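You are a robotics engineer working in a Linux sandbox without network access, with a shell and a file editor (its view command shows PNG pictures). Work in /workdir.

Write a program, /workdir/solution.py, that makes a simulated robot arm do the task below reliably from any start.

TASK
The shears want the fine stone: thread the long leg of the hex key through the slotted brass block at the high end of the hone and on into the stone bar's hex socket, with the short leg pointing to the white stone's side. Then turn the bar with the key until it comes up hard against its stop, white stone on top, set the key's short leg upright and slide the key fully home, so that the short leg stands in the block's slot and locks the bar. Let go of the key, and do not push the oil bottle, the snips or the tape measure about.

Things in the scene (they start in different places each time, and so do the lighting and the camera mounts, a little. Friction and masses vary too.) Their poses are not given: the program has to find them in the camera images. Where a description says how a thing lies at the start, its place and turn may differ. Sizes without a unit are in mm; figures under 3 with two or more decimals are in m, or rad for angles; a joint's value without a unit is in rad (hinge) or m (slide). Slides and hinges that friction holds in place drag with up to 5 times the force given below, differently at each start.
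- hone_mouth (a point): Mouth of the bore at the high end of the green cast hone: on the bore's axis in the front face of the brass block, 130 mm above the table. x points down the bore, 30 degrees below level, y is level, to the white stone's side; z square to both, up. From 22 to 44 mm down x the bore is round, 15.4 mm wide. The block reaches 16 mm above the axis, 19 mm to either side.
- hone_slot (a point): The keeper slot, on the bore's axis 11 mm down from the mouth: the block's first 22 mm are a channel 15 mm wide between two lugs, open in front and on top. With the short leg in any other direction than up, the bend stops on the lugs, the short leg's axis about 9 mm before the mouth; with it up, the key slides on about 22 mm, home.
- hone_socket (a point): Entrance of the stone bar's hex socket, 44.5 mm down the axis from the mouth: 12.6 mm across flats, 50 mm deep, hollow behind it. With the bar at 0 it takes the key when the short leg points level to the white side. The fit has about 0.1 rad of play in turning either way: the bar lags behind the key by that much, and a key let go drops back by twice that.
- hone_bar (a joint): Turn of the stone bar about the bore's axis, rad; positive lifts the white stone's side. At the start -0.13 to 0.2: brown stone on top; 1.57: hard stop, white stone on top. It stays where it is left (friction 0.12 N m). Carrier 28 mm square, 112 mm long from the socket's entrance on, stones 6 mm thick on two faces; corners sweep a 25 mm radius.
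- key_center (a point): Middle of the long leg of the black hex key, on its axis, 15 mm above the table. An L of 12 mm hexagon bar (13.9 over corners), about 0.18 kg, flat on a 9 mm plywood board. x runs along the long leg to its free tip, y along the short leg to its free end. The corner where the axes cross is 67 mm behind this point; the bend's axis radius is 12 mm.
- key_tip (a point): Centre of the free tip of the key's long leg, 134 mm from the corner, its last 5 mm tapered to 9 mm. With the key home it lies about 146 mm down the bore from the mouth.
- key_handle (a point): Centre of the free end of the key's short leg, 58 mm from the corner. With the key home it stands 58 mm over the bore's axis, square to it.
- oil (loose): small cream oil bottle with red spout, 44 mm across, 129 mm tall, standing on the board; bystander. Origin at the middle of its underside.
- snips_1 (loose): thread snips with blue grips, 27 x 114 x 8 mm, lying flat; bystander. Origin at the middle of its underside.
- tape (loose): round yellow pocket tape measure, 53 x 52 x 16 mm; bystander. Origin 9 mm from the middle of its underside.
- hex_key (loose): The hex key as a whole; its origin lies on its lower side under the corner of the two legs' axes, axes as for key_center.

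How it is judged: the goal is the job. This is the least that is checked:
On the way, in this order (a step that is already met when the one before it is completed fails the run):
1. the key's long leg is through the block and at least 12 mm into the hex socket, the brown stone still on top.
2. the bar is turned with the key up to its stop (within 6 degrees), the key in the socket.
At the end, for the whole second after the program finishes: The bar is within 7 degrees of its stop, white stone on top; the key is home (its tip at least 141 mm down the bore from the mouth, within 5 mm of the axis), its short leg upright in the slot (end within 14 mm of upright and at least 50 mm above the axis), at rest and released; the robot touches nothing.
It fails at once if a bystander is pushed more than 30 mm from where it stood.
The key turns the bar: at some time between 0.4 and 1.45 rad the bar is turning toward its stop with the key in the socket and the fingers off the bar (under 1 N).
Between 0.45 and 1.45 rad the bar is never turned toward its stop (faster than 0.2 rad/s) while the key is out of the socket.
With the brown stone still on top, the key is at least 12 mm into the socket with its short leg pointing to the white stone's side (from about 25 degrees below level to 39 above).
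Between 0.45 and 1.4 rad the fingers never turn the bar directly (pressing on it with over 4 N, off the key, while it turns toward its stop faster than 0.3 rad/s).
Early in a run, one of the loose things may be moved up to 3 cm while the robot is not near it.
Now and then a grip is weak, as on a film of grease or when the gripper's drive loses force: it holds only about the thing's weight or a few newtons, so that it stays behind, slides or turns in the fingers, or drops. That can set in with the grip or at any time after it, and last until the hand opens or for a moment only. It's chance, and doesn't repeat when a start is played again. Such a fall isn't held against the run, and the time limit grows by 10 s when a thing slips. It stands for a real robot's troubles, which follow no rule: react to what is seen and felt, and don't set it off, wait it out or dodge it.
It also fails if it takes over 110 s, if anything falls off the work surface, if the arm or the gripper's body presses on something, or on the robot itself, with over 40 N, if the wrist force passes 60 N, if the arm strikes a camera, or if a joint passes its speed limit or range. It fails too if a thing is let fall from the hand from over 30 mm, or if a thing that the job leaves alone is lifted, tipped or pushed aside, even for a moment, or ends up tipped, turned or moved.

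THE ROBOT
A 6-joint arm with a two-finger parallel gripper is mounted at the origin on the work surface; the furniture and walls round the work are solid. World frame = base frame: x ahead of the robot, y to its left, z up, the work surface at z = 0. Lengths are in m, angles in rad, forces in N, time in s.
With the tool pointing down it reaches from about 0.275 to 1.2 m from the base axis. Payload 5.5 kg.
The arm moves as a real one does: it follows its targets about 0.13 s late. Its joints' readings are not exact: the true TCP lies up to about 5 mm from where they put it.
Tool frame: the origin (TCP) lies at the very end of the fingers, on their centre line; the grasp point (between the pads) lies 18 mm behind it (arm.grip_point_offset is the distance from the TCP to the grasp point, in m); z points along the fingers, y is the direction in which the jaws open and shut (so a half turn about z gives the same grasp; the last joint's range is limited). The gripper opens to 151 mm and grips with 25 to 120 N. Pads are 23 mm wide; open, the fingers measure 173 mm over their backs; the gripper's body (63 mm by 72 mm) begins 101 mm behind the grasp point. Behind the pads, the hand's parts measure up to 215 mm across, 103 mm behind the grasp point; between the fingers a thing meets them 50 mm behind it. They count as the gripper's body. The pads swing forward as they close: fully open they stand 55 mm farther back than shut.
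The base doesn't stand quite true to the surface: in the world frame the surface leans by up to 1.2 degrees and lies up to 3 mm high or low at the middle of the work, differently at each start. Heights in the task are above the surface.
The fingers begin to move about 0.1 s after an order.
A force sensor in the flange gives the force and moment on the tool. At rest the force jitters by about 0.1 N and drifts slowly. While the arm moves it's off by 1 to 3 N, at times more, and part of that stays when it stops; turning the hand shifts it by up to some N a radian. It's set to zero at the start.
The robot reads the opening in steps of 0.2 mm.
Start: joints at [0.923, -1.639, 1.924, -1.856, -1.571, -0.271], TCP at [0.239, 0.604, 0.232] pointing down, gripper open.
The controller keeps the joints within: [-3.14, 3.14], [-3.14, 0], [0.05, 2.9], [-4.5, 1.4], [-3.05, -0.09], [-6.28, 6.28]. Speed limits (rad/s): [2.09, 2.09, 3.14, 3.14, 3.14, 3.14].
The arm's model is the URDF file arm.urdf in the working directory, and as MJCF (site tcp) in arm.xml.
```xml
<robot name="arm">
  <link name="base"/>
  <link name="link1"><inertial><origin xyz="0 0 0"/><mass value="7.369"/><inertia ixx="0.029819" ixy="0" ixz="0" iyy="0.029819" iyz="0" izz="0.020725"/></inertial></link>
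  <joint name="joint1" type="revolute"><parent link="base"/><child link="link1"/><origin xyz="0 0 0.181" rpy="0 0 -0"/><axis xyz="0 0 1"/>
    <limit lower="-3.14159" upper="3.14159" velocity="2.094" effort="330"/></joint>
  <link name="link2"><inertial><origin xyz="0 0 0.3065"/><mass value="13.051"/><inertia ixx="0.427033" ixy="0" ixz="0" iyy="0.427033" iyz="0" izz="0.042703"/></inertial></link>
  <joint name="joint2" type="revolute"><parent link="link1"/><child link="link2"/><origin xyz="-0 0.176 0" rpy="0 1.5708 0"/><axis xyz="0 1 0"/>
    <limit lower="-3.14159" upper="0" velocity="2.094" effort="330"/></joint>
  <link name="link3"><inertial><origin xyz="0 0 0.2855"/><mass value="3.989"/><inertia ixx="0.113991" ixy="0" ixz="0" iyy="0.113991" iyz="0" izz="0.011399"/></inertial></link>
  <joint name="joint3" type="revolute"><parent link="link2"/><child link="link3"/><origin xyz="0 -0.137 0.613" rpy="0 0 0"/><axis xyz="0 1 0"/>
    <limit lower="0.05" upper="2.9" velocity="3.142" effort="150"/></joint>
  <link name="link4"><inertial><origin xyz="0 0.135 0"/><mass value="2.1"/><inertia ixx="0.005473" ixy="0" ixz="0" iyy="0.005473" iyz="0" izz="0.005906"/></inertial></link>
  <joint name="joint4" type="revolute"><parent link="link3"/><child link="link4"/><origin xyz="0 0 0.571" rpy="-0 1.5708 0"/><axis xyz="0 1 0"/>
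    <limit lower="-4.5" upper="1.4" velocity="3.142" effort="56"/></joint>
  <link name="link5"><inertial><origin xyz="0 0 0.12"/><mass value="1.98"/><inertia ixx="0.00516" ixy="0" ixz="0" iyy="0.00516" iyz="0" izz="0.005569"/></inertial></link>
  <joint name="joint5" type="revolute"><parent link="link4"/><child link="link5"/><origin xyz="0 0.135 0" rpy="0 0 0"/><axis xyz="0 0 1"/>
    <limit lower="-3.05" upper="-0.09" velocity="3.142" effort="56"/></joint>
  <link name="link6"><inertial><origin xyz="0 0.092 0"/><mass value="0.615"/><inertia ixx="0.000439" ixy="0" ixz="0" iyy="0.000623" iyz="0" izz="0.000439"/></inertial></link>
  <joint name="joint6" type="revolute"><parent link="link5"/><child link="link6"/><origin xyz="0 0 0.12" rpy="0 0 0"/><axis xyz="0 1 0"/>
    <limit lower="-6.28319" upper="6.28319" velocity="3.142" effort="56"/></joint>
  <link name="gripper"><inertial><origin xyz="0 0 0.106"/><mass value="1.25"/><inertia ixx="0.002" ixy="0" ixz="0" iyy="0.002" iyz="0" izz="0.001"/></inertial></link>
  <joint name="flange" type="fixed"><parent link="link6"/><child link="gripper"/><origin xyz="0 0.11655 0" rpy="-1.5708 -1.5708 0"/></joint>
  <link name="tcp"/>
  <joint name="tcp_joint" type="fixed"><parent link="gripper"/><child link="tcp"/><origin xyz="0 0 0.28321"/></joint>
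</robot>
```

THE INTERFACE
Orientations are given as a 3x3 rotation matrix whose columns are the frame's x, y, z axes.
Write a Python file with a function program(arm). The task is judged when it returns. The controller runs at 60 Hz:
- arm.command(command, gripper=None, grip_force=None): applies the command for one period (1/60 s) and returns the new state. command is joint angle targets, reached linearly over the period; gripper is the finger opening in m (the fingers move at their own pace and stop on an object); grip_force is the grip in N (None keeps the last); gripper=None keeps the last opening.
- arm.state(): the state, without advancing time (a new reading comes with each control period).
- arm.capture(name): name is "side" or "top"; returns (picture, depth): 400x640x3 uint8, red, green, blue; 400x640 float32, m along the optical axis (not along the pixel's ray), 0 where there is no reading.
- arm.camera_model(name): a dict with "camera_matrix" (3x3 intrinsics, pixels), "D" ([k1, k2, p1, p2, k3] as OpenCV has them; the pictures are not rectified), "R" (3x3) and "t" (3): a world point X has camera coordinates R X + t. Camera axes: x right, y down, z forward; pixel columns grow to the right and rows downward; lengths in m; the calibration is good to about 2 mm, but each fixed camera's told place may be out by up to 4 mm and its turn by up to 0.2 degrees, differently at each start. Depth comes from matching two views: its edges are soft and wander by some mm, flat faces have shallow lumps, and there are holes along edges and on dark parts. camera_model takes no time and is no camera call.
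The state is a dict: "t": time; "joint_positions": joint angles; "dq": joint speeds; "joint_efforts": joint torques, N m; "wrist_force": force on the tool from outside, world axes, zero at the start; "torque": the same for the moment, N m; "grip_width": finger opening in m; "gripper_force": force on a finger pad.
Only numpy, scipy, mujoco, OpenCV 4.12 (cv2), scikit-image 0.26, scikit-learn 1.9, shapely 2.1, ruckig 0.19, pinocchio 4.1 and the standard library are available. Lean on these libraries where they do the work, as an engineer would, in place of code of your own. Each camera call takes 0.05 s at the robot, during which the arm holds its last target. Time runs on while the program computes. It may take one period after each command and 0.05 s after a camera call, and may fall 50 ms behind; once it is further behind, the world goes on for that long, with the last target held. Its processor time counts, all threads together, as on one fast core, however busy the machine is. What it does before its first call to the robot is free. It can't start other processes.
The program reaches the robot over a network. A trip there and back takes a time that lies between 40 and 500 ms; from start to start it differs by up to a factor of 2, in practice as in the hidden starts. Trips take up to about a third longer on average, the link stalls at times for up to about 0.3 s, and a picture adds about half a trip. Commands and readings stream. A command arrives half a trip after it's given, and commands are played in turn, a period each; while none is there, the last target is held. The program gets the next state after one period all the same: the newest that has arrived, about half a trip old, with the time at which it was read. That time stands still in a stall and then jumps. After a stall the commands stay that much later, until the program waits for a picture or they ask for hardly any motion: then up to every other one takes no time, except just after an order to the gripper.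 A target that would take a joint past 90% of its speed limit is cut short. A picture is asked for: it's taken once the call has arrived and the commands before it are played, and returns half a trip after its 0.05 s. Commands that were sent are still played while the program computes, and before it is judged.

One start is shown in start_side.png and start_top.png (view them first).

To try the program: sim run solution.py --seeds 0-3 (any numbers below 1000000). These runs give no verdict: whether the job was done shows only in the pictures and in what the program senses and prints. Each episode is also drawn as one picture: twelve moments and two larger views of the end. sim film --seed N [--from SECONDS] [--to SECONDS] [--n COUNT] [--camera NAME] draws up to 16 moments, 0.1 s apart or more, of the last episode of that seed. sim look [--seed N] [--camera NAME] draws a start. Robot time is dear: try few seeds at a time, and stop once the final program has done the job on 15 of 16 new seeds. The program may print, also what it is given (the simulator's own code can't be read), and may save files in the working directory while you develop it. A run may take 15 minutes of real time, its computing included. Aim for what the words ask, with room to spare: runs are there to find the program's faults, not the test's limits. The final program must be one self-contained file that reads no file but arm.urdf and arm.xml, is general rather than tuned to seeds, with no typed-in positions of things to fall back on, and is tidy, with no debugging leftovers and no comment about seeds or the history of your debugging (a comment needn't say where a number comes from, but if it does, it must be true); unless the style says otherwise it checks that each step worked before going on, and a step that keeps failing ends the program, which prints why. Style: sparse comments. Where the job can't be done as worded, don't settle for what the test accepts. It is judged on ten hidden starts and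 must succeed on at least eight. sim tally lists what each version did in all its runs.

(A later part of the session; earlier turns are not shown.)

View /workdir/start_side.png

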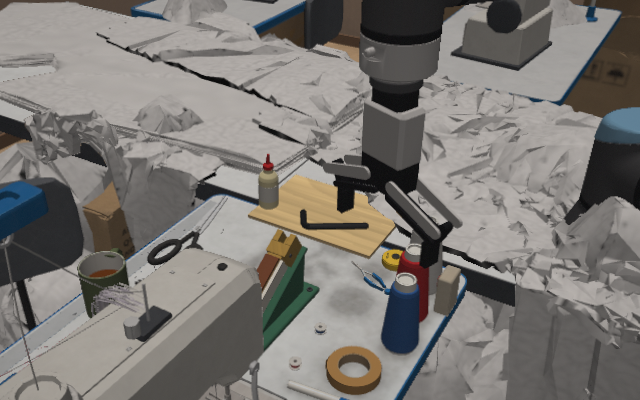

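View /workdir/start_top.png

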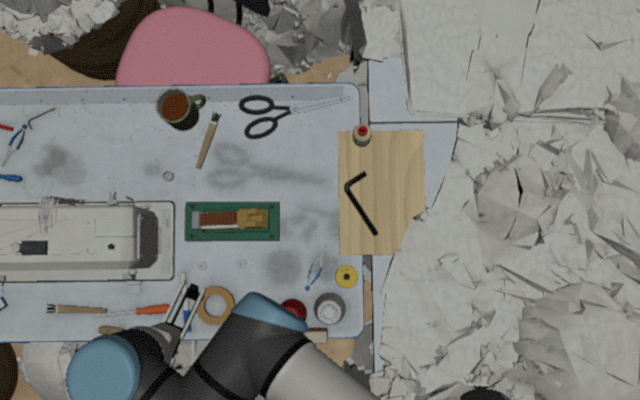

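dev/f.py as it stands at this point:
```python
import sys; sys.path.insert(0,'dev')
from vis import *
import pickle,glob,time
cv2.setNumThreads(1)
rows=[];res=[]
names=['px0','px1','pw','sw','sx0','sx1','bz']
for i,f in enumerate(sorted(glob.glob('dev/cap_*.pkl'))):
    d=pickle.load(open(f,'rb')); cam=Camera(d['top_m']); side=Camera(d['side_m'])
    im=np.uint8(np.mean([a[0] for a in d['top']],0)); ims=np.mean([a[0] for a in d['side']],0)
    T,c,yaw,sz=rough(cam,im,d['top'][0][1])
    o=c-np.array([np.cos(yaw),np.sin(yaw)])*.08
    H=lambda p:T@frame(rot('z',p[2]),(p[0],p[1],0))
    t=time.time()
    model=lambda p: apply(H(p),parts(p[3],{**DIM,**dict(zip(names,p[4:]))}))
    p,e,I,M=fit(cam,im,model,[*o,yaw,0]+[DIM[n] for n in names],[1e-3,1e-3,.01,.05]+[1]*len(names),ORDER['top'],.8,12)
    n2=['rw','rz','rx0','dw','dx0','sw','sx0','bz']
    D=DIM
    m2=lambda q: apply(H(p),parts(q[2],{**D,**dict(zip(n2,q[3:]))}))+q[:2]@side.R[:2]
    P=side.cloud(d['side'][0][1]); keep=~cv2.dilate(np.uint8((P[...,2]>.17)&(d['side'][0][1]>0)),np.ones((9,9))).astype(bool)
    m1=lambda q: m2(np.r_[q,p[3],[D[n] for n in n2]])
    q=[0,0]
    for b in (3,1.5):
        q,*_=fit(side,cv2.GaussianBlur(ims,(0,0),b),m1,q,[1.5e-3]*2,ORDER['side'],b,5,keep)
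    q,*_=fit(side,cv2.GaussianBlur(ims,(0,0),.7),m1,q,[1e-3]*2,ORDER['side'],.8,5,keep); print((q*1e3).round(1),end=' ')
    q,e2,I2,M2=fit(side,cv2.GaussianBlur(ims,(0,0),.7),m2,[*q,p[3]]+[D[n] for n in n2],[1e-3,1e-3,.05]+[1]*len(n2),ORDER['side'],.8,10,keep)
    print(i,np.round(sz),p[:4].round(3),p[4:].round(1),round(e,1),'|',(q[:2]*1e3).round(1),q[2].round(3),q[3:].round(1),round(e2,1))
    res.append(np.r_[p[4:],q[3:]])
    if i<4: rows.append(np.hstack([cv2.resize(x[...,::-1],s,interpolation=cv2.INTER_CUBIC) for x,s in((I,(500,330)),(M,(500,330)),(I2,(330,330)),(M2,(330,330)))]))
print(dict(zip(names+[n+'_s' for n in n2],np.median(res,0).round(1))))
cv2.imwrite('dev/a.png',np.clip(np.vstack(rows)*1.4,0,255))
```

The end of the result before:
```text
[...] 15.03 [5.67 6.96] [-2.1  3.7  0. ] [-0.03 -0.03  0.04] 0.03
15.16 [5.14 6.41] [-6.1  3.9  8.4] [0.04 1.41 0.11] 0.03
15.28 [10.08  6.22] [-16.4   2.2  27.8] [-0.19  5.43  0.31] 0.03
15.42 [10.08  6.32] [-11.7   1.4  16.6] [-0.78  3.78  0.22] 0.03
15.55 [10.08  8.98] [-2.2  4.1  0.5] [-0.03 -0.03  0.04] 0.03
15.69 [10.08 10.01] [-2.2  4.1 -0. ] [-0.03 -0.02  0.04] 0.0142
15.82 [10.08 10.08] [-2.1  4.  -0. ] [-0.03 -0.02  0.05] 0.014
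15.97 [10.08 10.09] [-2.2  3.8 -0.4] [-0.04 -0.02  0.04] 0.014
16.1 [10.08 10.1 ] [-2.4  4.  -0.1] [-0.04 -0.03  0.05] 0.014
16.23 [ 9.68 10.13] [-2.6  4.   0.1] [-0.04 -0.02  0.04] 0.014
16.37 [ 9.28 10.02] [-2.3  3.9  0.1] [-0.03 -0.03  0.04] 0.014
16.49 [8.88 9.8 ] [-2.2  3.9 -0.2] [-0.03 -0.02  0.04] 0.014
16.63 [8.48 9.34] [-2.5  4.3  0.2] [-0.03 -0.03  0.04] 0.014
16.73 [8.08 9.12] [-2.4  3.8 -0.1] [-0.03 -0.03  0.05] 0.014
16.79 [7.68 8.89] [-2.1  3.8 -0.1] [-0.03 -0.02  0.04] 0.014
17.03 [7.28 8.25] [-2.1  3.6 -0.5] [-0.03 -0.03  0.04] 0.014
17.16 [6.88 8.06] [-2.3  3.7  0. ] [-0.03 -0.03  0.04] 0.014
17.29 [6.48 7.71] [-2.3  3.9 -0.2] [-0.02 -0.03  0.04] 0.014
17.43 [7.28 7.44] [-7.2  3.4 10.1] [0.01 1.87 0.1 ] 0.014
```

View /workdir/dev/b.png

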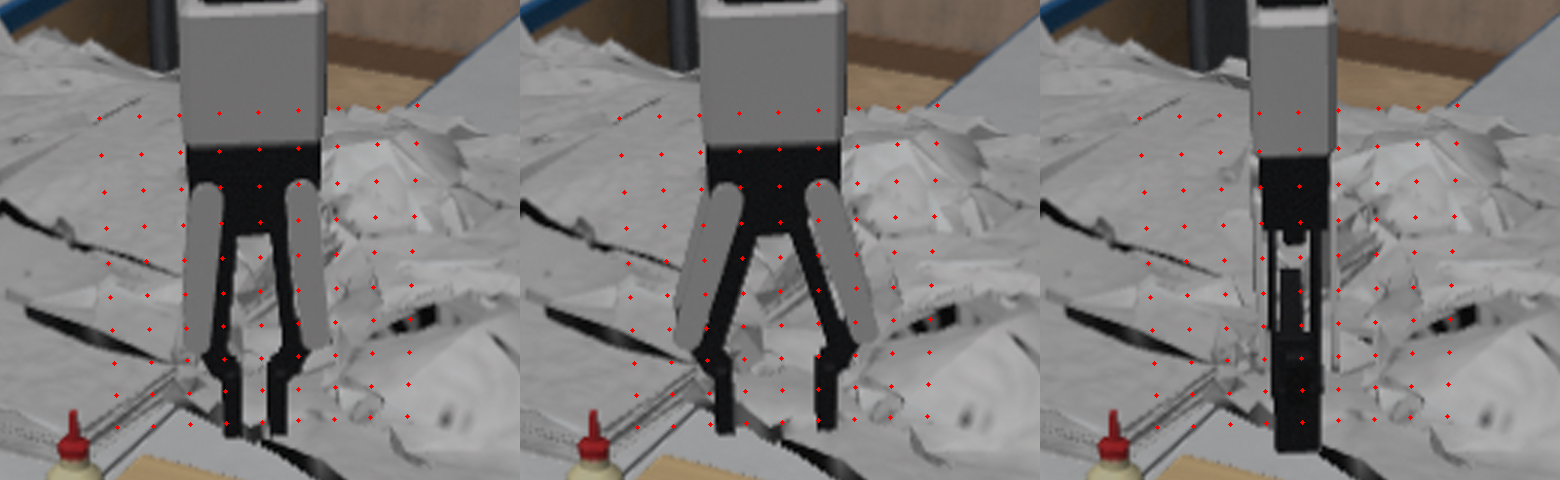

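```bash
cd /workdir; python3 - <<'E'
import pickle,numpy as np
L=pickle.load(open('dev/probe.pkl','rb'))['log']; np.set_printoptions(suppress=True,linewidth=200,precision=3)
for r in L[((L[:,0]>13.38)&(L[:,0]<13.8))|((L[:,0]>15.1)&(L[:,0]<15.5))]: print(r[0].round(3),(r[[3,6,4]]*1e3).round(2),r[7:10].round(1),r[10:13].round(2),r[13].round(4))
E
```

```text
13.383 [  4.     4.89 450.02] [-2.3  3.4  0.4] [-0.02 -0.03  0.04] 0.0449
13.392 [  3.95   4.89 450.02] [-2.1  3.7  0.6] [-0.02 -0.02  0.04] 0.0449
13.4 [  3.9    4.83 449.99] [-2.1  3.4  0.8] [-0.02 -0.03  0.05] 0.0449
13.417 [  3.85   4.77 449.98] [-2.5  3.4  0.9] [-0.01 -0.01  0.05] 0.0449
13.433 [  3.8    4.72 449.98] [-3.   3.4  2.6] [0.01 0.23 0.06] 0.0451
13.467 [  3.75   4.71 450.04] [-5.1  3.2  6.4] [-0.02  1.03  0.11] 0.0451
13.483 [  3.81   4.67 450.04] [-6.   2.7  8.5] [-0.05  1.4   0.15] 0.0451
13.5 [  4.13   4.64 450.07] [-6.8  2.7 10.2] [-0.07  1.78  0.16] 0.0451
13.517 [  4.8    4.62 450.06] [-7.8  2.5 11.9] [-0.1   2.14  0.19] 0.0451
13.533 [  5.73   4.59 450.07] [-8.9  2.5 13.6] [-0.13  2.51  0.21] 0.0451
13.55 [  6.76   4.56 450.07] [-9.7  2.1 15.2] [-0.16  2.88  0.24] 0.0451
13.558 [  7.7    4.59 450.11] [-10.2   1.9  16.4] [-0.17  3.06  0.26] 0.0451
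13.567 [  8.37   4.56 450.1 ] [-11.    2.2  17.3] [-0.18  3.25  0.28] 0.0451
13.583 [  8.69   4.55 450.12] [-11.7   1.6  19. ] [-0.21  3.6   0.29] 0.0451
13.6 [  8.75   4.53 450.12] [-12.7   1.4  21. ] [-0.25  3.98  0.31] 0.0451
13.633 [  8.75   4.52 450.14] [-14.    1.1  24.5] [-0.3   4.7   0.36] 0.0451
13.65 [  8.75   4.5  450.17] [-15.2   1.1  26.2] [-0.33  5.07  0.38] 0.0451
13.667 [  8.75   4.5  450.17] [-16.    0.8  27.9] [-0.35  5.44  0.41] 0.0451
13.675 [  8.75   4.46 450.15] [-16.5   0.7  28.9] [-0.37  5.61  0.42] 0.0451
13.692 [  8.75   4.47 450.19] [-17.2   0.6  29.8] [-0.4   5.84  0.43] 0.0451
13.708 [  8.75   4.53 450.22] [-16.9   0.7  28.6] [-0.45  5.67  0.43] 0.0451
13.733 [  8.75   4.57 450.1 ] [-12.    1.2  18.3] [-0.58  3.83  0.3 ] 0.0451
13.75 [  8.75   4.72 450.05] [-5.9  2.2  5.7] [-0.5   1.5   0.15] 0.0451
13.767 [  8.75   4.95 450.04] [-2.2  3.8 -1.2] [-0.02  0.03  0.03] 0.0451
13.783 [  8.75   5.25 449.96] [-2.1  3.5 -0.6] [-0.04  0.01  0.03] 0.0451
15.117 [  5.25   6.55 449.99] [-2.5  4.   0.1] [-0.03 -0.02  0.04] 0.03
15.133 [  5.17   6.46 449.98] [-3.   3.9  2.7] [0.05 0.19 0.05] 0.03
15.15 [  5.08   6.42 450.04] [-5.1  4.   6.8] [0.06 1.01 0.1 ] 0.03
15.158 [  5.14   6.41 450.08] [-6.1  3.9  8.4] [0.04 1.41 0.11] 0.03
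15.175 [  5.46   6.36 450.1 ] [-7.8  3.7 11.2] [0.01 2.06 0.15] 0.03
15.192 [  6.13   6.36 450.13] [-9.1  3.1 13.7] [-0.05  2.58  0.17] 0.03
15.208 [  7.06   6.32 450.11] [-10.    3.1  16.1] [-0.08  3.06  0.19] 0.03
15.225 [  8.1    6.31 450.11] [-11.3   2.7  18.3] [-0.11  3.53  0.22] 0.03
15.242 [  9.03   6.29 450.15] [-12.8   2.6  21. ] [-0.13  4.06  0.24] 0.03
15.258 [  9.7    6.26 450.12] [-14.3   2.6  23.5] [-0.15  4.58  0.26] 0.03
15.267 [ 10.03   6.23 450.13] [-14.8   2.3  24.8] [-0.18  4.86  0.27] 0.03
15.283 [ 10.08   6.22 450.16] [-16.4   2.2  27.8] [-0.19  5.43  0.31] 0.03
15.3 [ 10.08   6.16 450.12] [-17.6   2.1  30.4] [-0.22  6.01  0.33] 0.03
15.325 [ 10.08   6.15 450.19] [-19.8   1.9  35. ] [-0.27  6.89  0.37] 0.03
15.342 [ 10.08   6.14 450.22] [-21.3   1.4  37.6] [-0.3   7.49  0.39] 0.03
15.358 [ 10.08   6.08 450.18] [-22.8   1.3  40.4] [-0.33  8.01  0.42] 0.03
15.375 [ 10.08   6.12 450.24] [-23.4   1.2  41. ] [-0.4   8.28  0.43] 0.03
15.392 [ 10.08   6.12 450.2 ] [-22.3   0.9  38.7] [-0.51  7.87  0.42] 0.03
15.408 [ 10.08   6.18 450.14] [-18.6   0.8  30.6] [-0.68  6.45  0.34] 0.03
15.425 [ 10.08   6.32 450.11] [-11.7   1.4  16.6] [-0.78  3.78  0.22] 0.03
15.442 [ 10.08   6.52 450.04] [-3.4  2.8  1.4] [-0.46  0.44  0.06] 0.03
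15.458 [ 10.08   6.8  450.  ] [-2.3  4.  -0.7] [-0.05 -0.05  0.04] 0.03
15.483 [ 10.08   7.38 449.97] [-2.5  3.8  0.4] [-0.02 -0.    0.04] 0.03
```

```bash
cd /workdir; cat > dev/part1.py <<'E'
"""Thread the hex key into the hone, turn the stone bar to its stop and lock it with the key."""
from collections import namedtuple

import cv2
import mujoco
import numpy as np
from scipy.ndimage import map_coordinates
from scipy.optimize import least_squares
from scipy.spatial.transform import Rotation

MM = 1e-3
DT = 1 / 60
inv = np.linalg.inv
norm = np.linalg.norm


class Failure(Exception):
    """A step did not work."""


# ---------------------------------------------------------------- geometry

def shift(x=0.0, y=0.0, z=0.0):
    T = np.eye(4)
    T[:3, 3] = x, y, z
    return T


def turn(x=0.0, y=0.0, z=0.0):
    T = np.eye(4)
    T[:3, :3] = Rotation.from_rotvec([x, y, z]).as_matrix()
    return T


def apply(T, points):
    return np.asarray(points) @ T[:3, :3].T + T[:3, 3]


def rotation_between(A, B):
    return Rotation.from_matrix(B[:3, :3] @ A[:3, :3].T).as_rotvec()


def box(xs, ys, zs):
    return np.array([[x, y, z] for x in xs for y in ys for z in zs]) * MM


BOX_FACES = np.array([[0, 1, 3, 2], [4, 6, 7, 5], [0, 4, 5, 1], [2, 3, 7, 6], [0, 2, 6, 4], [1, 5, 7, 3]])

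# The key's frame has its origin where the two legs' axes cross.
LONG, SHORT, KEY_HALF = 134 * MM, 58 * MM, 6 * MM
BOARD = 9 * MM
KEY_AXIS = np.array([[x, 0, 0] for x in range(14, 128, 4)] + [[0, y, 0] for y in range(14, 55, 4)]) * MM
KEY_TANGENT = np.where(KEY_AXIS > 0, 1.0, 0.0)

FOOT_TO_MOUTH = shift(z=130 * MM) @ turn(y=np.pi / 6)
SOCKET, HOME = 44.5 * MM, 146 * MM
STOP, PLAY = 1.57, 0.1


def hone_parts(bar):
    """The hone as boxes in the frame under its mouth; sizes the task leaves out were measured in pictures."""
    def fixed(*sizes):
        return apply(FOOT_TO_MOUTH, box(*sizes))

    def turning(*sizes):
        return apply(FOOT_TO_MOUTH @ turn(x=bar), box(*sizes))

    ramp = fixed((3, 180), (-21.5, 21.5), (-40, -32))
    ramp[::2] = ramp[1::2] * [1, 1, 0] + [0, 0, 8 * MM]
    stand = [box((-31.3, 187.3), (-45.2, 45.2), (0, 8)), ramp, fixed((1, 182), (-28, 28), (-32, -26))]
    upward = [fixed((160.5, 178), (-19, 19), (-26, 14)),
              turning((150.5, 156.5), (-14, 14), (-14, 14)),
              turning((50.5, 150.5), (-14, 14), (-14, 14)),
              turning((50.5, 150.5), (14, 20), (-13, 13)),
              turning((50.5, 150.5), (-13, 13), (14, 20)),
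              turning((44.5, 50.5), (-14, 14), (-14, 14)),
              fixed((22, 44), (-19, 19), (-26, 16)),
              fixed((0, 22), (-19, 19), (-26, -7.7)),
              fixed((0, 22), (-19, -7.5), (-7.7, 16)),
              fixed((0, 22), (7.5, 19), (-7.7, 16))]
    return np.array(stand + upward)


PAINT_ORDER = {'top': range(13), 'side': [0, 1, 2, 10, 11, 12, 9, 8, 5, 6, 7, 4, 3]}


def hand_parts(opening):
    """Fingers, linkage, body and wrist as boxes in the tool frame."""
    half = opening / MM / 2
    return np.array([box((-12, 12), (-half - 11, half + 11), (-30, 0)),
                     box((-21, 21), (-half - 32, half + 32), (-125, -30)),
                     box((-32, 32), (-40, 40), (-250, -119)),
                     box((-60, 60), (-60, 60), (-460, -250))])


def key_in_bore(depth, angle):
    """Pose of the key in the mouth's frame, with its tip at this depth."""
    return shift(depth - LONG) @ turn(x=angle)


# ---------------------------------------------------------------- vision

class Camera:
    def __init__(self, name, model):
        self.name = name
        self.K, self.D, self.R, self.t = (np.array(model[k], float) for k in ('camera_matrix', 'D', 'R', 't'))
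        v, u = np.mgrid[:400, :640]
        xy = cv2.undistortPoints(np.dstack([u, v]).reshape(-1, 1, 2).astype(float), self.K, self.D)
        self.rays = np.dstack([xy.reshape(400, 640, 2), np.ones((400, 640))]) @ self.R

    @property
    def eye(self):
        return -self.R.T @ self.t

    def project(self, points):
        c = np.asarray(points) @ self.R.T + self.t
        xy = c[..., :2] / c[..., 2:]
        r2 = (xy ** 2).sum(-1, keepdims=True)
        return xy * (1 + self.D[0] * r2 + self.D[1] * r2 ** 2) * np.diag(self.K)[:2] + self.K[:2, 2]

    def on_plane(self, rays, plane, height):
        normal = plane[:3, 2]
        return self.eye + rays * ((height + normal @ (plane[:3, 3] - self.eye)) / (rays @ normal))[..., None]


class View:
    """A picture, and which of its pixels the robot or other tall things leave free."""

    def __init__(self, camera, shots, hand, opening):
        self.camera, self.hand = camera, hand
        self.image = np.mean([s[0] for s in shots], 0, dtype=np.float32)
        depth = shots[0][1]
        self.valid = depth > 0
        self.cloud = camera.eye + camera.rays * depth[..., None]
        hidden = np.uint8(self.valid & (self.cloud[..., 2] > 0.33))
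        for part in hand_parts(opening):
            cv2.fillConvexPoly(hidden, cv2.convexHull(np.int32(camera.project(apply(hand, part)))), 1)
        self.free = cv2.dilate(hidden, np.ones((7, 7))) == 0
        self.grey = cv2.GaussianBlur(self.image.max(2), (0, 0), 0.5)
        ground = cv2.morphologyEx(self.grey, cv2.MORPH_CLOSE, cv2.getStructuringElement(cv2.MORPH_ELLIPSE, (15, 15)))
        self.dark = np.clip((1 - self.grey / (ground + 1) - 0.15) / 0.35, 0, 1)

    def hsv(self):
        return cv2.cvtColor(np.uint8(cv2.GaussianBlur(self.image, (0, 0), 0.8)), cv2.COLOR_RGB2HSV)


def sample(image, uv, order=1):
    return map_coordinates(image, [uv[..., 1], uv[..., 0]], order=order)


def fit_boxes(view, model, start, steps, blur, rounds, keep):
    """Render and compare: fit the parameters of a model of evenly coloured boxes to a picture."""
    camera, p, steps, fine = view.camera, np.array(start, float), np.array(steps), 4
    corners = camera.project(model(p)).reshape(-1, 2)
    low = np.maximum(corners.min(0).astype(int) - 8, 0)
    high = np.minimum(corners.max(0).astype(int) + 9, [640, 400])
    size, window = tuple(int(n) for n in high - low), np.s_[low[1]:high[1], low[0]:high[0]]
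    image, keep = cv2.GaussianBlur(view.image, (0, 0), blur)[window], keep[window]

    def faces(q):
        parts = model(q)
        labels = np.zeros((size[1] * fine, size[0] * fine), np.uint8)
        uv = np.int32(np.round(((camera.project(parts) - low + 0.5) * fine - 0.5) * 16))
        quads = parts[:, BOX_FACES]
        normals = np.cross(quads[:, :, 1] - quads[:, :, 0], quads[:, :, 3] - quads[:, :, 0])
        facing = ((camera.eye - quads[:, :, 0]) * normals).sum(-1) > 0
        for i in PAINT_ORDER[camera.name]:
            for f in np.flatnonzero(facing[i]):
                cv2.fillConvexPoly(labels, uv[i, BOX_FACES[f]], int(1 + 6 * i + f), cv2.LINE_8, 4)
        return labels

    def soften(drawing):
        small = cv2.resize(drawing, size, interpolation=cv2.INTER_AREA).astype(np.float32)
        return cv2.GaussianBlur(small, (0, 0), np.hypot(blur, 0.55))

    def render(q):
        drawn = soften(cv2.LUT(cv2.merge([faces(q)] * 4), palette))
        return drawn[..., :3] + ground * (1 - drawn[..., 3:] / 255)

    weight = keep.astype(np.float32)
    for _ in range(rounds):
        labels = faces(p)
        ids = np.flatnonzero(np.bincount(labels.ravel())[1:] > 3 * fine ** 2) + 1
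        shares = np.stack([soften(np.uint8(labels == i) * 255).ravel() for i in ids], 1) / 255
        cover = soften(np.uint8(labels > 0) * 255) / 255
        outside = np.float32(cv2.erode(np.uint8(cover < 0.05), np.ones((3, 3))) * keep)
        ground = (cv2.GaussianBlur(image * outside[..., None], (0, 0), 1 + blur)
                  / (cv2.GaussianBlur(outside, (0, 0), 1 + blur)[..., None] + 1e-9))
        weighted = shares * weight.reshape(-1, 1)
        own = (image - ground * (1 - cover[..., None])).reshape(-1, 3)
        colours = np.linalg.solve(weighted.T @ shares + 0.01 * np.eye(len(ids)), weighted.T @ own)
        palette = np.zeros((256, 1, 4), np.uint8)
        palette[1:, 0] = 60, 60, 60, 255
        palette[ids, 0, :3] = np.clip(colours + 0.5, 0, 255)
        error = image - render(p)
        weight = np.float32(keep * (cover > 0.02) / (1 + (error ** 2).sum(-1) / 25 ** 2))
        J = np.stack([(render(p + d) - render(p - d)).ravel() / 2 for d in np.diag(steps)], 1)
        Jw = J * np.repeat(weight.ravel(), 3)[:, None]
        p += steps * np.clip(1.4 * np.linalg.solve(Jw.T @ J + 10 * np.eye(len(p)), Jw.T @ error.ravel()), -3, 3)
    return p


def find_table(top, near):
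    points = top.cloud[::2, ::2][top.valid[::2, ::2]]
    points = points[(norm(points[:, :2] - near[:2], axis=1) < 0.5) & (abs(points[:, 2]) < 0.025)]
    points = points[points[:, 1] > near[1] - 0.16]
    A, flat = np.c_[points[:, :2], np.ones(len(points))], slice(None)
    for band in (12, 9, 7, 7, 7):
        plane = np.linalg.lstsq(A[flat], points[flat, 2], rcond=None)[0]
        flat = abs(A @ plane - points[:, 2]) < band * MM
    return shift(z=plane[2]) @ turn(plane[1], -plane[0])


def find_hone(top, side):
    """Table plane, foot of the hone and the bar's angle. Also moves the side camera to agree with the top one."""
    _, labels, stats, _ = cv2.connectedComponentsWithStats(cv2.inRange(top.hsv(), (55, 70, 25), (90, 255, 255)))
    if len(stats) < 2:
        raise Failure('the hone is not in sight')
    green = labels == 1 + stats[1:, cv2.CC_STAT_AREA].argmax()
    table = find_table(top, np.median(top.cloud[green & top.valid], 0))
    plate = apply(inv(table), top.camera.on_plane(top.camera.rays[green], table, 8 * MM))
    centre, (a, b), degrees = cv2.minAreaRect(np.float32(plate[:, :2] / MM))
    if abs(max(a, b) - 216) > 20 or abs(min(a, b) - 88) > 20:
        raise Failure('the green patch in sight is not the size of the hone')
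    centre, yaw = np.array(centre) * MM, np.radians(degrees + 90 * (b > a))
    points = apply(inv(table), top.cloud[top.valid])
    high = points[(abs(points[:, 2] - 0.135) < 0.025) & (norm(points[:, :2] - centre, axis=1) < 0.1)]
    if (high[:, :2].mean(0) - centre) @ [np.cos(yaw), np.sin(yaw)] > 0:
        yaw += np.pi
    rough = table @ shift(*centre) @ turn(z=yaw) @ shift(-78 * MM)

    def placed(p):
        return rough @ shift(p[0], p[1]) @ turn(z=p[2])

    p = fit_boxes(top, lambda p: apply(placed(p), hone_parts(p[3])), np.zeros(4), [MM, MM, 0.01, 0.05], 0.5, 6, top.free)
    foot, across = placed(p), side.camera.R[:2]
    keep = side.free & (cv2.dilate(np.uint8(side.valid & (side.cloud[..., 2] > 0.17)), np.ones((11, 11))) == 0)
    q = np.zeros(2)
    for blur in (2.5, 1.2):
        q = fit_boxes(side, lambda q: apply(foot, hone_parts(p[3])) + q @ across, q, [1.5 * MM] * 2, blur, 4, keep)
    v, u = np.mgrid[:400, :640]
    block = side.camera.project(apply(foot @ FOOT_TO_MOUTH, [35 * MM, 0, 0]) + q @ across)
    keep &= np.hypot(u - block[0], v - block[1]) < 42
    q = fit_boxes(side, lambda q: apply(foot, hone_parts(q[2])) + q[:2] @ across,
                  [*q, p[3]], [MM, MM, 0.05], 0.6, 5, keep)
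    side.camera.t[:2] += q[:2]
    return table, foot, (p[3], q[2], q[:2])


def half_crossing(profile, inside, outside, direction):
    """Where a profile, followed from a dark index toward a bright one, is halfway up."""
    run = profile[inside::direction][:abs(outside - inside) + 1]
    level = (run[0] + run[-1]) / 2
    i = np.argmax(run > level)
    return inside + direction * (i - (run[i] - level) / (run[i] - run[i - 1]))


def key_marks(view, pose, reach, exposed):
    """Find the dark bar across each station of the key's axis, and its two ends.

    Returns the marks (point of the key, direction in the picture, place found along it)
    and the number of stations in sight."""
    camera, step = view.camera, 0.25
    points = np.vstack([KEY_AXIS, [LONG, 0, 0], [0, SHORT, 0]])
    tangents = np.vstack([KEY_TANGENT, np.eye(3)[:2]])
    world = apply(pose, points)
    uv = camera.project(world)
    along = camera.project(apply(pose, points + tangents * MM)) - uv
    along /= norm(along, axis=1, keepdims=True)
    rays = world - camera.eye
    scale = camera.K[0, 0] / (rays @ camera.R[2])
    slant = abs((rays * (tangents @ pose[:3, :3].T)).sum(1)) / norm(rays, axis=1)
    in_sight = sample(view.free, uv, 0) & exposed(world) & (slant < 0.93)
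    middle = int((reach + 9) / step)
    offsets = np.arange(-middle, middle + 1) * step
    marks = []
    for i in np.flatnonzero(in_sight):
        is_end = i >= len(KEY_AXIS)
        direction, sideways = (along[i], [-along[i, 1], along[i, 0]])[::1 if is_end else -1]
        line = uv[i] + offsets[:, None] * direction
        profile = sample(view.grey, line + np.array([-0.8, 0, 0.8])[:, None, None] * sideways).mean(0)
        spots = np.arange(middle - int(reach / step), middle + int(reach / step) + 1)
        half = int(6.6 * MM * scale[i] / step)
        if is_end:
            contrast = 1 - np.maximum(profile[spots - 8], profile[spots - 16]) / (profile[spots + 8] + 1)
            best = spots[(contrast - 0.01 * abs(profile[spots] * 2 - profile[spots - 8] - profile[spots + 8])).argmax()]
            if contrast.max() < 0.35 or profile[best + 9] < profile[best - 9] + 15:
                continue
            found = (half_crossing(profile, best - 9, best + 9, 1) - middle) * step - 4 * MM * scale[i] * slant[i]
        else:
            core = (profile[spots - half + 4] + profile[spots] + profile[spots + half - 4]) / 3
            contrast = 1 - core / (np.minimum(profile[spots - half - 7], profile[spots + half + 7]) + 1)
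            best = spots[contrast.argmax()]
            ends = [(best + s * (half - 7), best + s * (half + 7), s) for s in (-1, 1)]
            if contrast.max() < 0.3 or any(profile[b] < profile[a] + 10 for a, b, _ in ends):
                continue
            left, right = (half_crossing(profile, *e) for e in ends)
            if not 10 * MM < (right - left) * step / scale[i] < 16.5 * MM:
                continue
            found = ((left + right) / 2 - middle) * step
        marks.append([*points[i], *direction, uv[i] @ direction + found, 2.0 if is_end else 1.0])
    return np.reshape(marks, (-1, 7)), in_sight.sum()


KeyFit = namedtuple('KeyFit', 'p seen share')


def fit_key(views, model, start, sigma, reaches=(4, 2), exposed=lambda points: True):
    """Fit model(p, view) -> pose of the key. Counts, per view, the marks that agree with the fit."""
    start, sigma, x = np.array(start, float), np.array(sigma), np.zeros(len(start))

    def misses(x):
        return [m[:, 6] * ((v.camera.project(apply(model(start + x * sigma, v), m[:, :3])) * m[:, 3:5]).sum(1) - m[:, 5])
                for v, m in zip(views, marks)]

    for reach in reaches:
        marks, in_sight = zip(*(key_marks(v, model(start + x * sigma, v), reach, exposed) for v in views))
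        softness = reach / 4

        def residuals(x):
            r = np.concatenate(misses(x))
            return np.r_[r / (1 + (r / softness) ** 2) ** 0.25 / 0.5, x]

        x = least_squares(residuals, x, max_nfev=10).x
    seen = np.array([(abs(r) < 1).sum() for r in misses(x)])
    return KeyFit(start + x * sigma, seen, seen.sum() / max(sum(in_sight), 1))


def find_lying_key(top, table, around):
    """Pose of the key as it lies on the table or the board, either side up; None if it is not seen."""
    cell, n = 3 * MM, 120
    origin = apply(inv(table), around)[:2] - n * cell
    j, i = np.mgrid[:2 * n, :2 * n]
    grid = np.dstack([origin[0] + i * cell, origin[1] + j * cell, np.full(i.shape, BOARD + KEY_HALF)])
    dark = np.float32(sample(top.dark * top.free, top.camera.project(apply(table, grid))))
    outline = np.array([[LONG, 0, 0], [0, 0, 0], [0, SHORT, 0]]) - [LONG / 2, 0, 0]
    best = (0, None)
    for flip in (0, np.pi):
        for yaw in np.radians(np.arange(0, 360, 6)):
            R = turn(z=yaw) @ turn(x=flip)
            line = [np.int32((apply(R, outline)[:, :2] / cell + 36) * 16)]
            core, halo = (cv2.polylines(np.zeros((73, 73), np.float32), line, False, 1, w, shift=4) for w in (2, 9))
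            halo -= cv2.dilate(core, np.ones((3, 3))) * halo
            _, score, _, spot = cv2.minMaxLoc(cv2.filter2D(dark, -1, core / core.sum() - halo / halo.sum()))
            if score > best[0]:
                best = score, shift(*(origin + np.array(spot) * cell), BOARD + KEY_HALF) @ R @ shift(-LONG / 2)
    if best[0] < 0.4:
        return None
    fit = fit_key([top], lambda p, _: table @ best[1] @ slide(p), np.zeros(3), [0.01, 0.01, 0.2])
    return (table @ best[1] @ slide(fit.p), best[0], fit) if fit.share > 0.55 else None


def slide(p):
    return shift(p[0], p[1]) @ turn(z=p[2])


def find_oil(view, table, near):
    """Foot of the oil bottle, from its red spout; None if it is not seen."""
    hsv = view.hsv()
    red = ((hsv[..., 0] < 5) | (hsv[..., 0] > 172)) & (hsv[..., 1] > 140) & (hsv[..., 2] > 45) & view.free
    _, _, stats, centres = cv2.connectedComponentsWithStats(np.uint8(red))
    feet = [view.camera.on_plane(view.camera.rays[int(v + 0.5), int(u + 0.5)], table, 0.115) - table[:3, 2] * 0.106
            for (u, v), area in zip(centres, stats[:, cv2.CC_STAT_AREA]) if 15 < area < 200]
    return min((f for f in feet if norm(f - near) < 0.25), key=lambda f: norm(f - near), default=None)

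E
cat > dev/f.py <<'E'
import sys; sys.path.insert(0,'dev')
from part1 import *
import pickle,glob,time
cv2.setNumThreads(1); np.set_printoptions(suppress=True,linewidth=200,precision=3)
T=[]
hand=shift(.239,.604,.232+.05)@turn(z=1.194)@turn(x=np.pi)
for i,f in enumerate(sorted(glob.glob('dev/cap_*.pkl'))):
    d=pickle.load(open(f,'rb')); t=time.process_time()
    top,side=(View(Camera(n,d[n+'_m']),d[n][:2],hand,.15) for n in('top','side'))
    t1=time.process_time(); table,foot,bar=find_hone(top,side); t2=time.process_time()
    K,sc,fit=find_lying_key(top,table,foot[:3,3]); t3=time.process_time()
    fs=fit_key([side],lambda p,_:K@slide(p),np.zeros(3),[.01,.01,.2])
    oil=find_oil(top,table,K[:3,3]); o2=find_oil(side,table,K[:3,3])
    print(i,np.array(bar[:2]),bar[2]*1e3,round(sc,2),fit.seen,fs.seen,round(fs.share,2),fs.p*1e3,'oil',(apply(inv(K),oil)*1e3).round()[:2],None if o2 is None else ((o2-oil)*1e3).round(),np.diff([t,t1,t2,t3]).round(2),np.degrees(table[2,:2]).round(2))
    im=cv2.resize(np.uint8(np.clip(side.image[...,::-1]*1.3,0,255)),None,fx=6,fy=6,interpolation=cv2.INTER_CUBIC)
    for part in apply(foot,hone_parts(bar[1]))[[6,7,9,11,12]]:
        for q in BOX_FACES[[5,3]]: cv2.polylines(im,[np.int32((side.camera.project(part[q])+.5)*6)],True,(255,0,0),1)
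    u=np.int32(side.camera.project(apply(foot@FOOT_TO_MOUTH,[.04,0,0]))*6); T.append(im[u[1]-200:u[1]+200,u[0]-200:u[0]+200])
cv2.imwrite('dev/a.png',np.vstack([np.hstack(T[i:i+4]) for i in range(0,16,4)]))
E
OMP_NUM_THREADS=1 python3 dev/f.py
```

View /workdir/dev/a.png

```text
0 [0.015 0.083] [ 2.36  -3.608] 0.92 [40] [30] 1.0 [ 0.467  0.475 -0.803] oil [101. -62.] [-7. 11.  0.] [0.09 0.38 0.27] [-1.04 -0.03]
1 [0.083 0.14 ] [-0.537  1.189] 0.92 [40] [7] 0.41 [-0.23  -0.687 -2.327] oil [98. 82.] [ 1. 11.  0.] [0.09 0.38 0.28] [0.88 0.05]
2 [0.057 0.1  ] [-3.296  9.001] 0.93 [41] [25] 1.0 [-0.609  1.765 -7.531] oil [-58.  24.] [-2.  7.  0.] [0.09 0.42 0.28] [0.15 0.94]
3 [0.023 0.066] [3.482 7.953] 0.92 [42] [30] 1.0 [-0.77  -0.235 -1.241] oil [ 73. -68.] [-1.  6.  0.] [0.09 0.47 0.28] [-0.19  0.47]
4 [0.003 0.109] [-0.076 -5.199] 0.92 [42] [28] 1.0 [ -0.588  -0.774 -12.533] oil [-68.  67.] [-2. 11.  0.] [0.08 0.41 0.26] [-0.79  0.07]
5 [0.02  0.052] [ 0.795 -1.94 ] 0.91 [42] [20] 0.62 [ 0.002 -0.498  2.884] oil [75. 64.] [-1.  6.  0.] [0.09 0.43 0.29] [0.08 0.88]
6 [0.103 0.155] [-3.227  6.476] 0.94 [41] [19] 1.0 [1.891 0.932 6.895] oil [-50. 135.] [-7.  9.  0.] [0.08 0.51 0.26] [0.52 0.99]
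7 [0.105 0.16 ] [-0.542 -6.069] 0.94 [40] [12] 1.0 [ 0.174  2.488 11.991] oil [-115.  111.] [-3.  6.  0.] [0.08 0.48 0.29] [-0.88 -0.16]
8 [0.119 0.186] [1.49  6.159] 0.95 [42] [41] 0.98 [ 0.119 -1.441 -0.534] oil [-28. -44.] [-4. 11. -0.] [0.09 0.44 0.26] [-0.71 -0.53]
9 [-0.002  0.024] [-1.865  7.221] 0.91 [41] [15] 1.0 [ 0.713 -1.062 -5.509] oil [209. 100.] None [0.07 0.41 0.27] [-0.77  0.62]
10 [-0.093 -0.065] [ 0.895 -0.679] 0.94 [42] [17] 1.0 [ 0.186  1.664 -1.432] oil [176.  45.] [-4.  9. -0.] [0.08 0.41 0.27] [-0.45 -0.21]
11 [-0.056 -0.034] [-10.563  -5.345] 0.94 [42] [29] 0.97 [ 0.845 -2.265  1.743] oil [  60. -105.] None [0.08 0.43 0.27] [ 0.13 -0.64]
12 [-0.101 -0.067] [10.097  0.162] 0.91 [42] [22] 1.0 [-0.746 -1.32   3.706] oil [-70. 114.] [-5.  8.  0.] [0.08 0.4  0.28] [-0.45  0.29]
13 [0.112 0.158] [-1.918  2.153] 0.89 [42] [22] 1.0 [-2.36  -1.775  3.897] oil [114. -81.] [-2.  5. -0.] [0.08 0.41 0.27] [ 0.64 -0.53]
14 [0.009 0.032] [-2.296  4.278] 0.93 [40] [34] 0.81 [-0.558  1.078 -2.063] oil [38. 99.] [-5. 11. -0.] [0.07 0.36 0.28] [ 0.33 -0.57]
15 [-0.007  0.037] [1.475 5.303] 0.9 [42] [21] 1.0 [-4.836 -0.809  2.042] oil [ 108. -122.] [-1.  5.  0.] [0.08 0.46 0.28] [0.14 0.92]
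```

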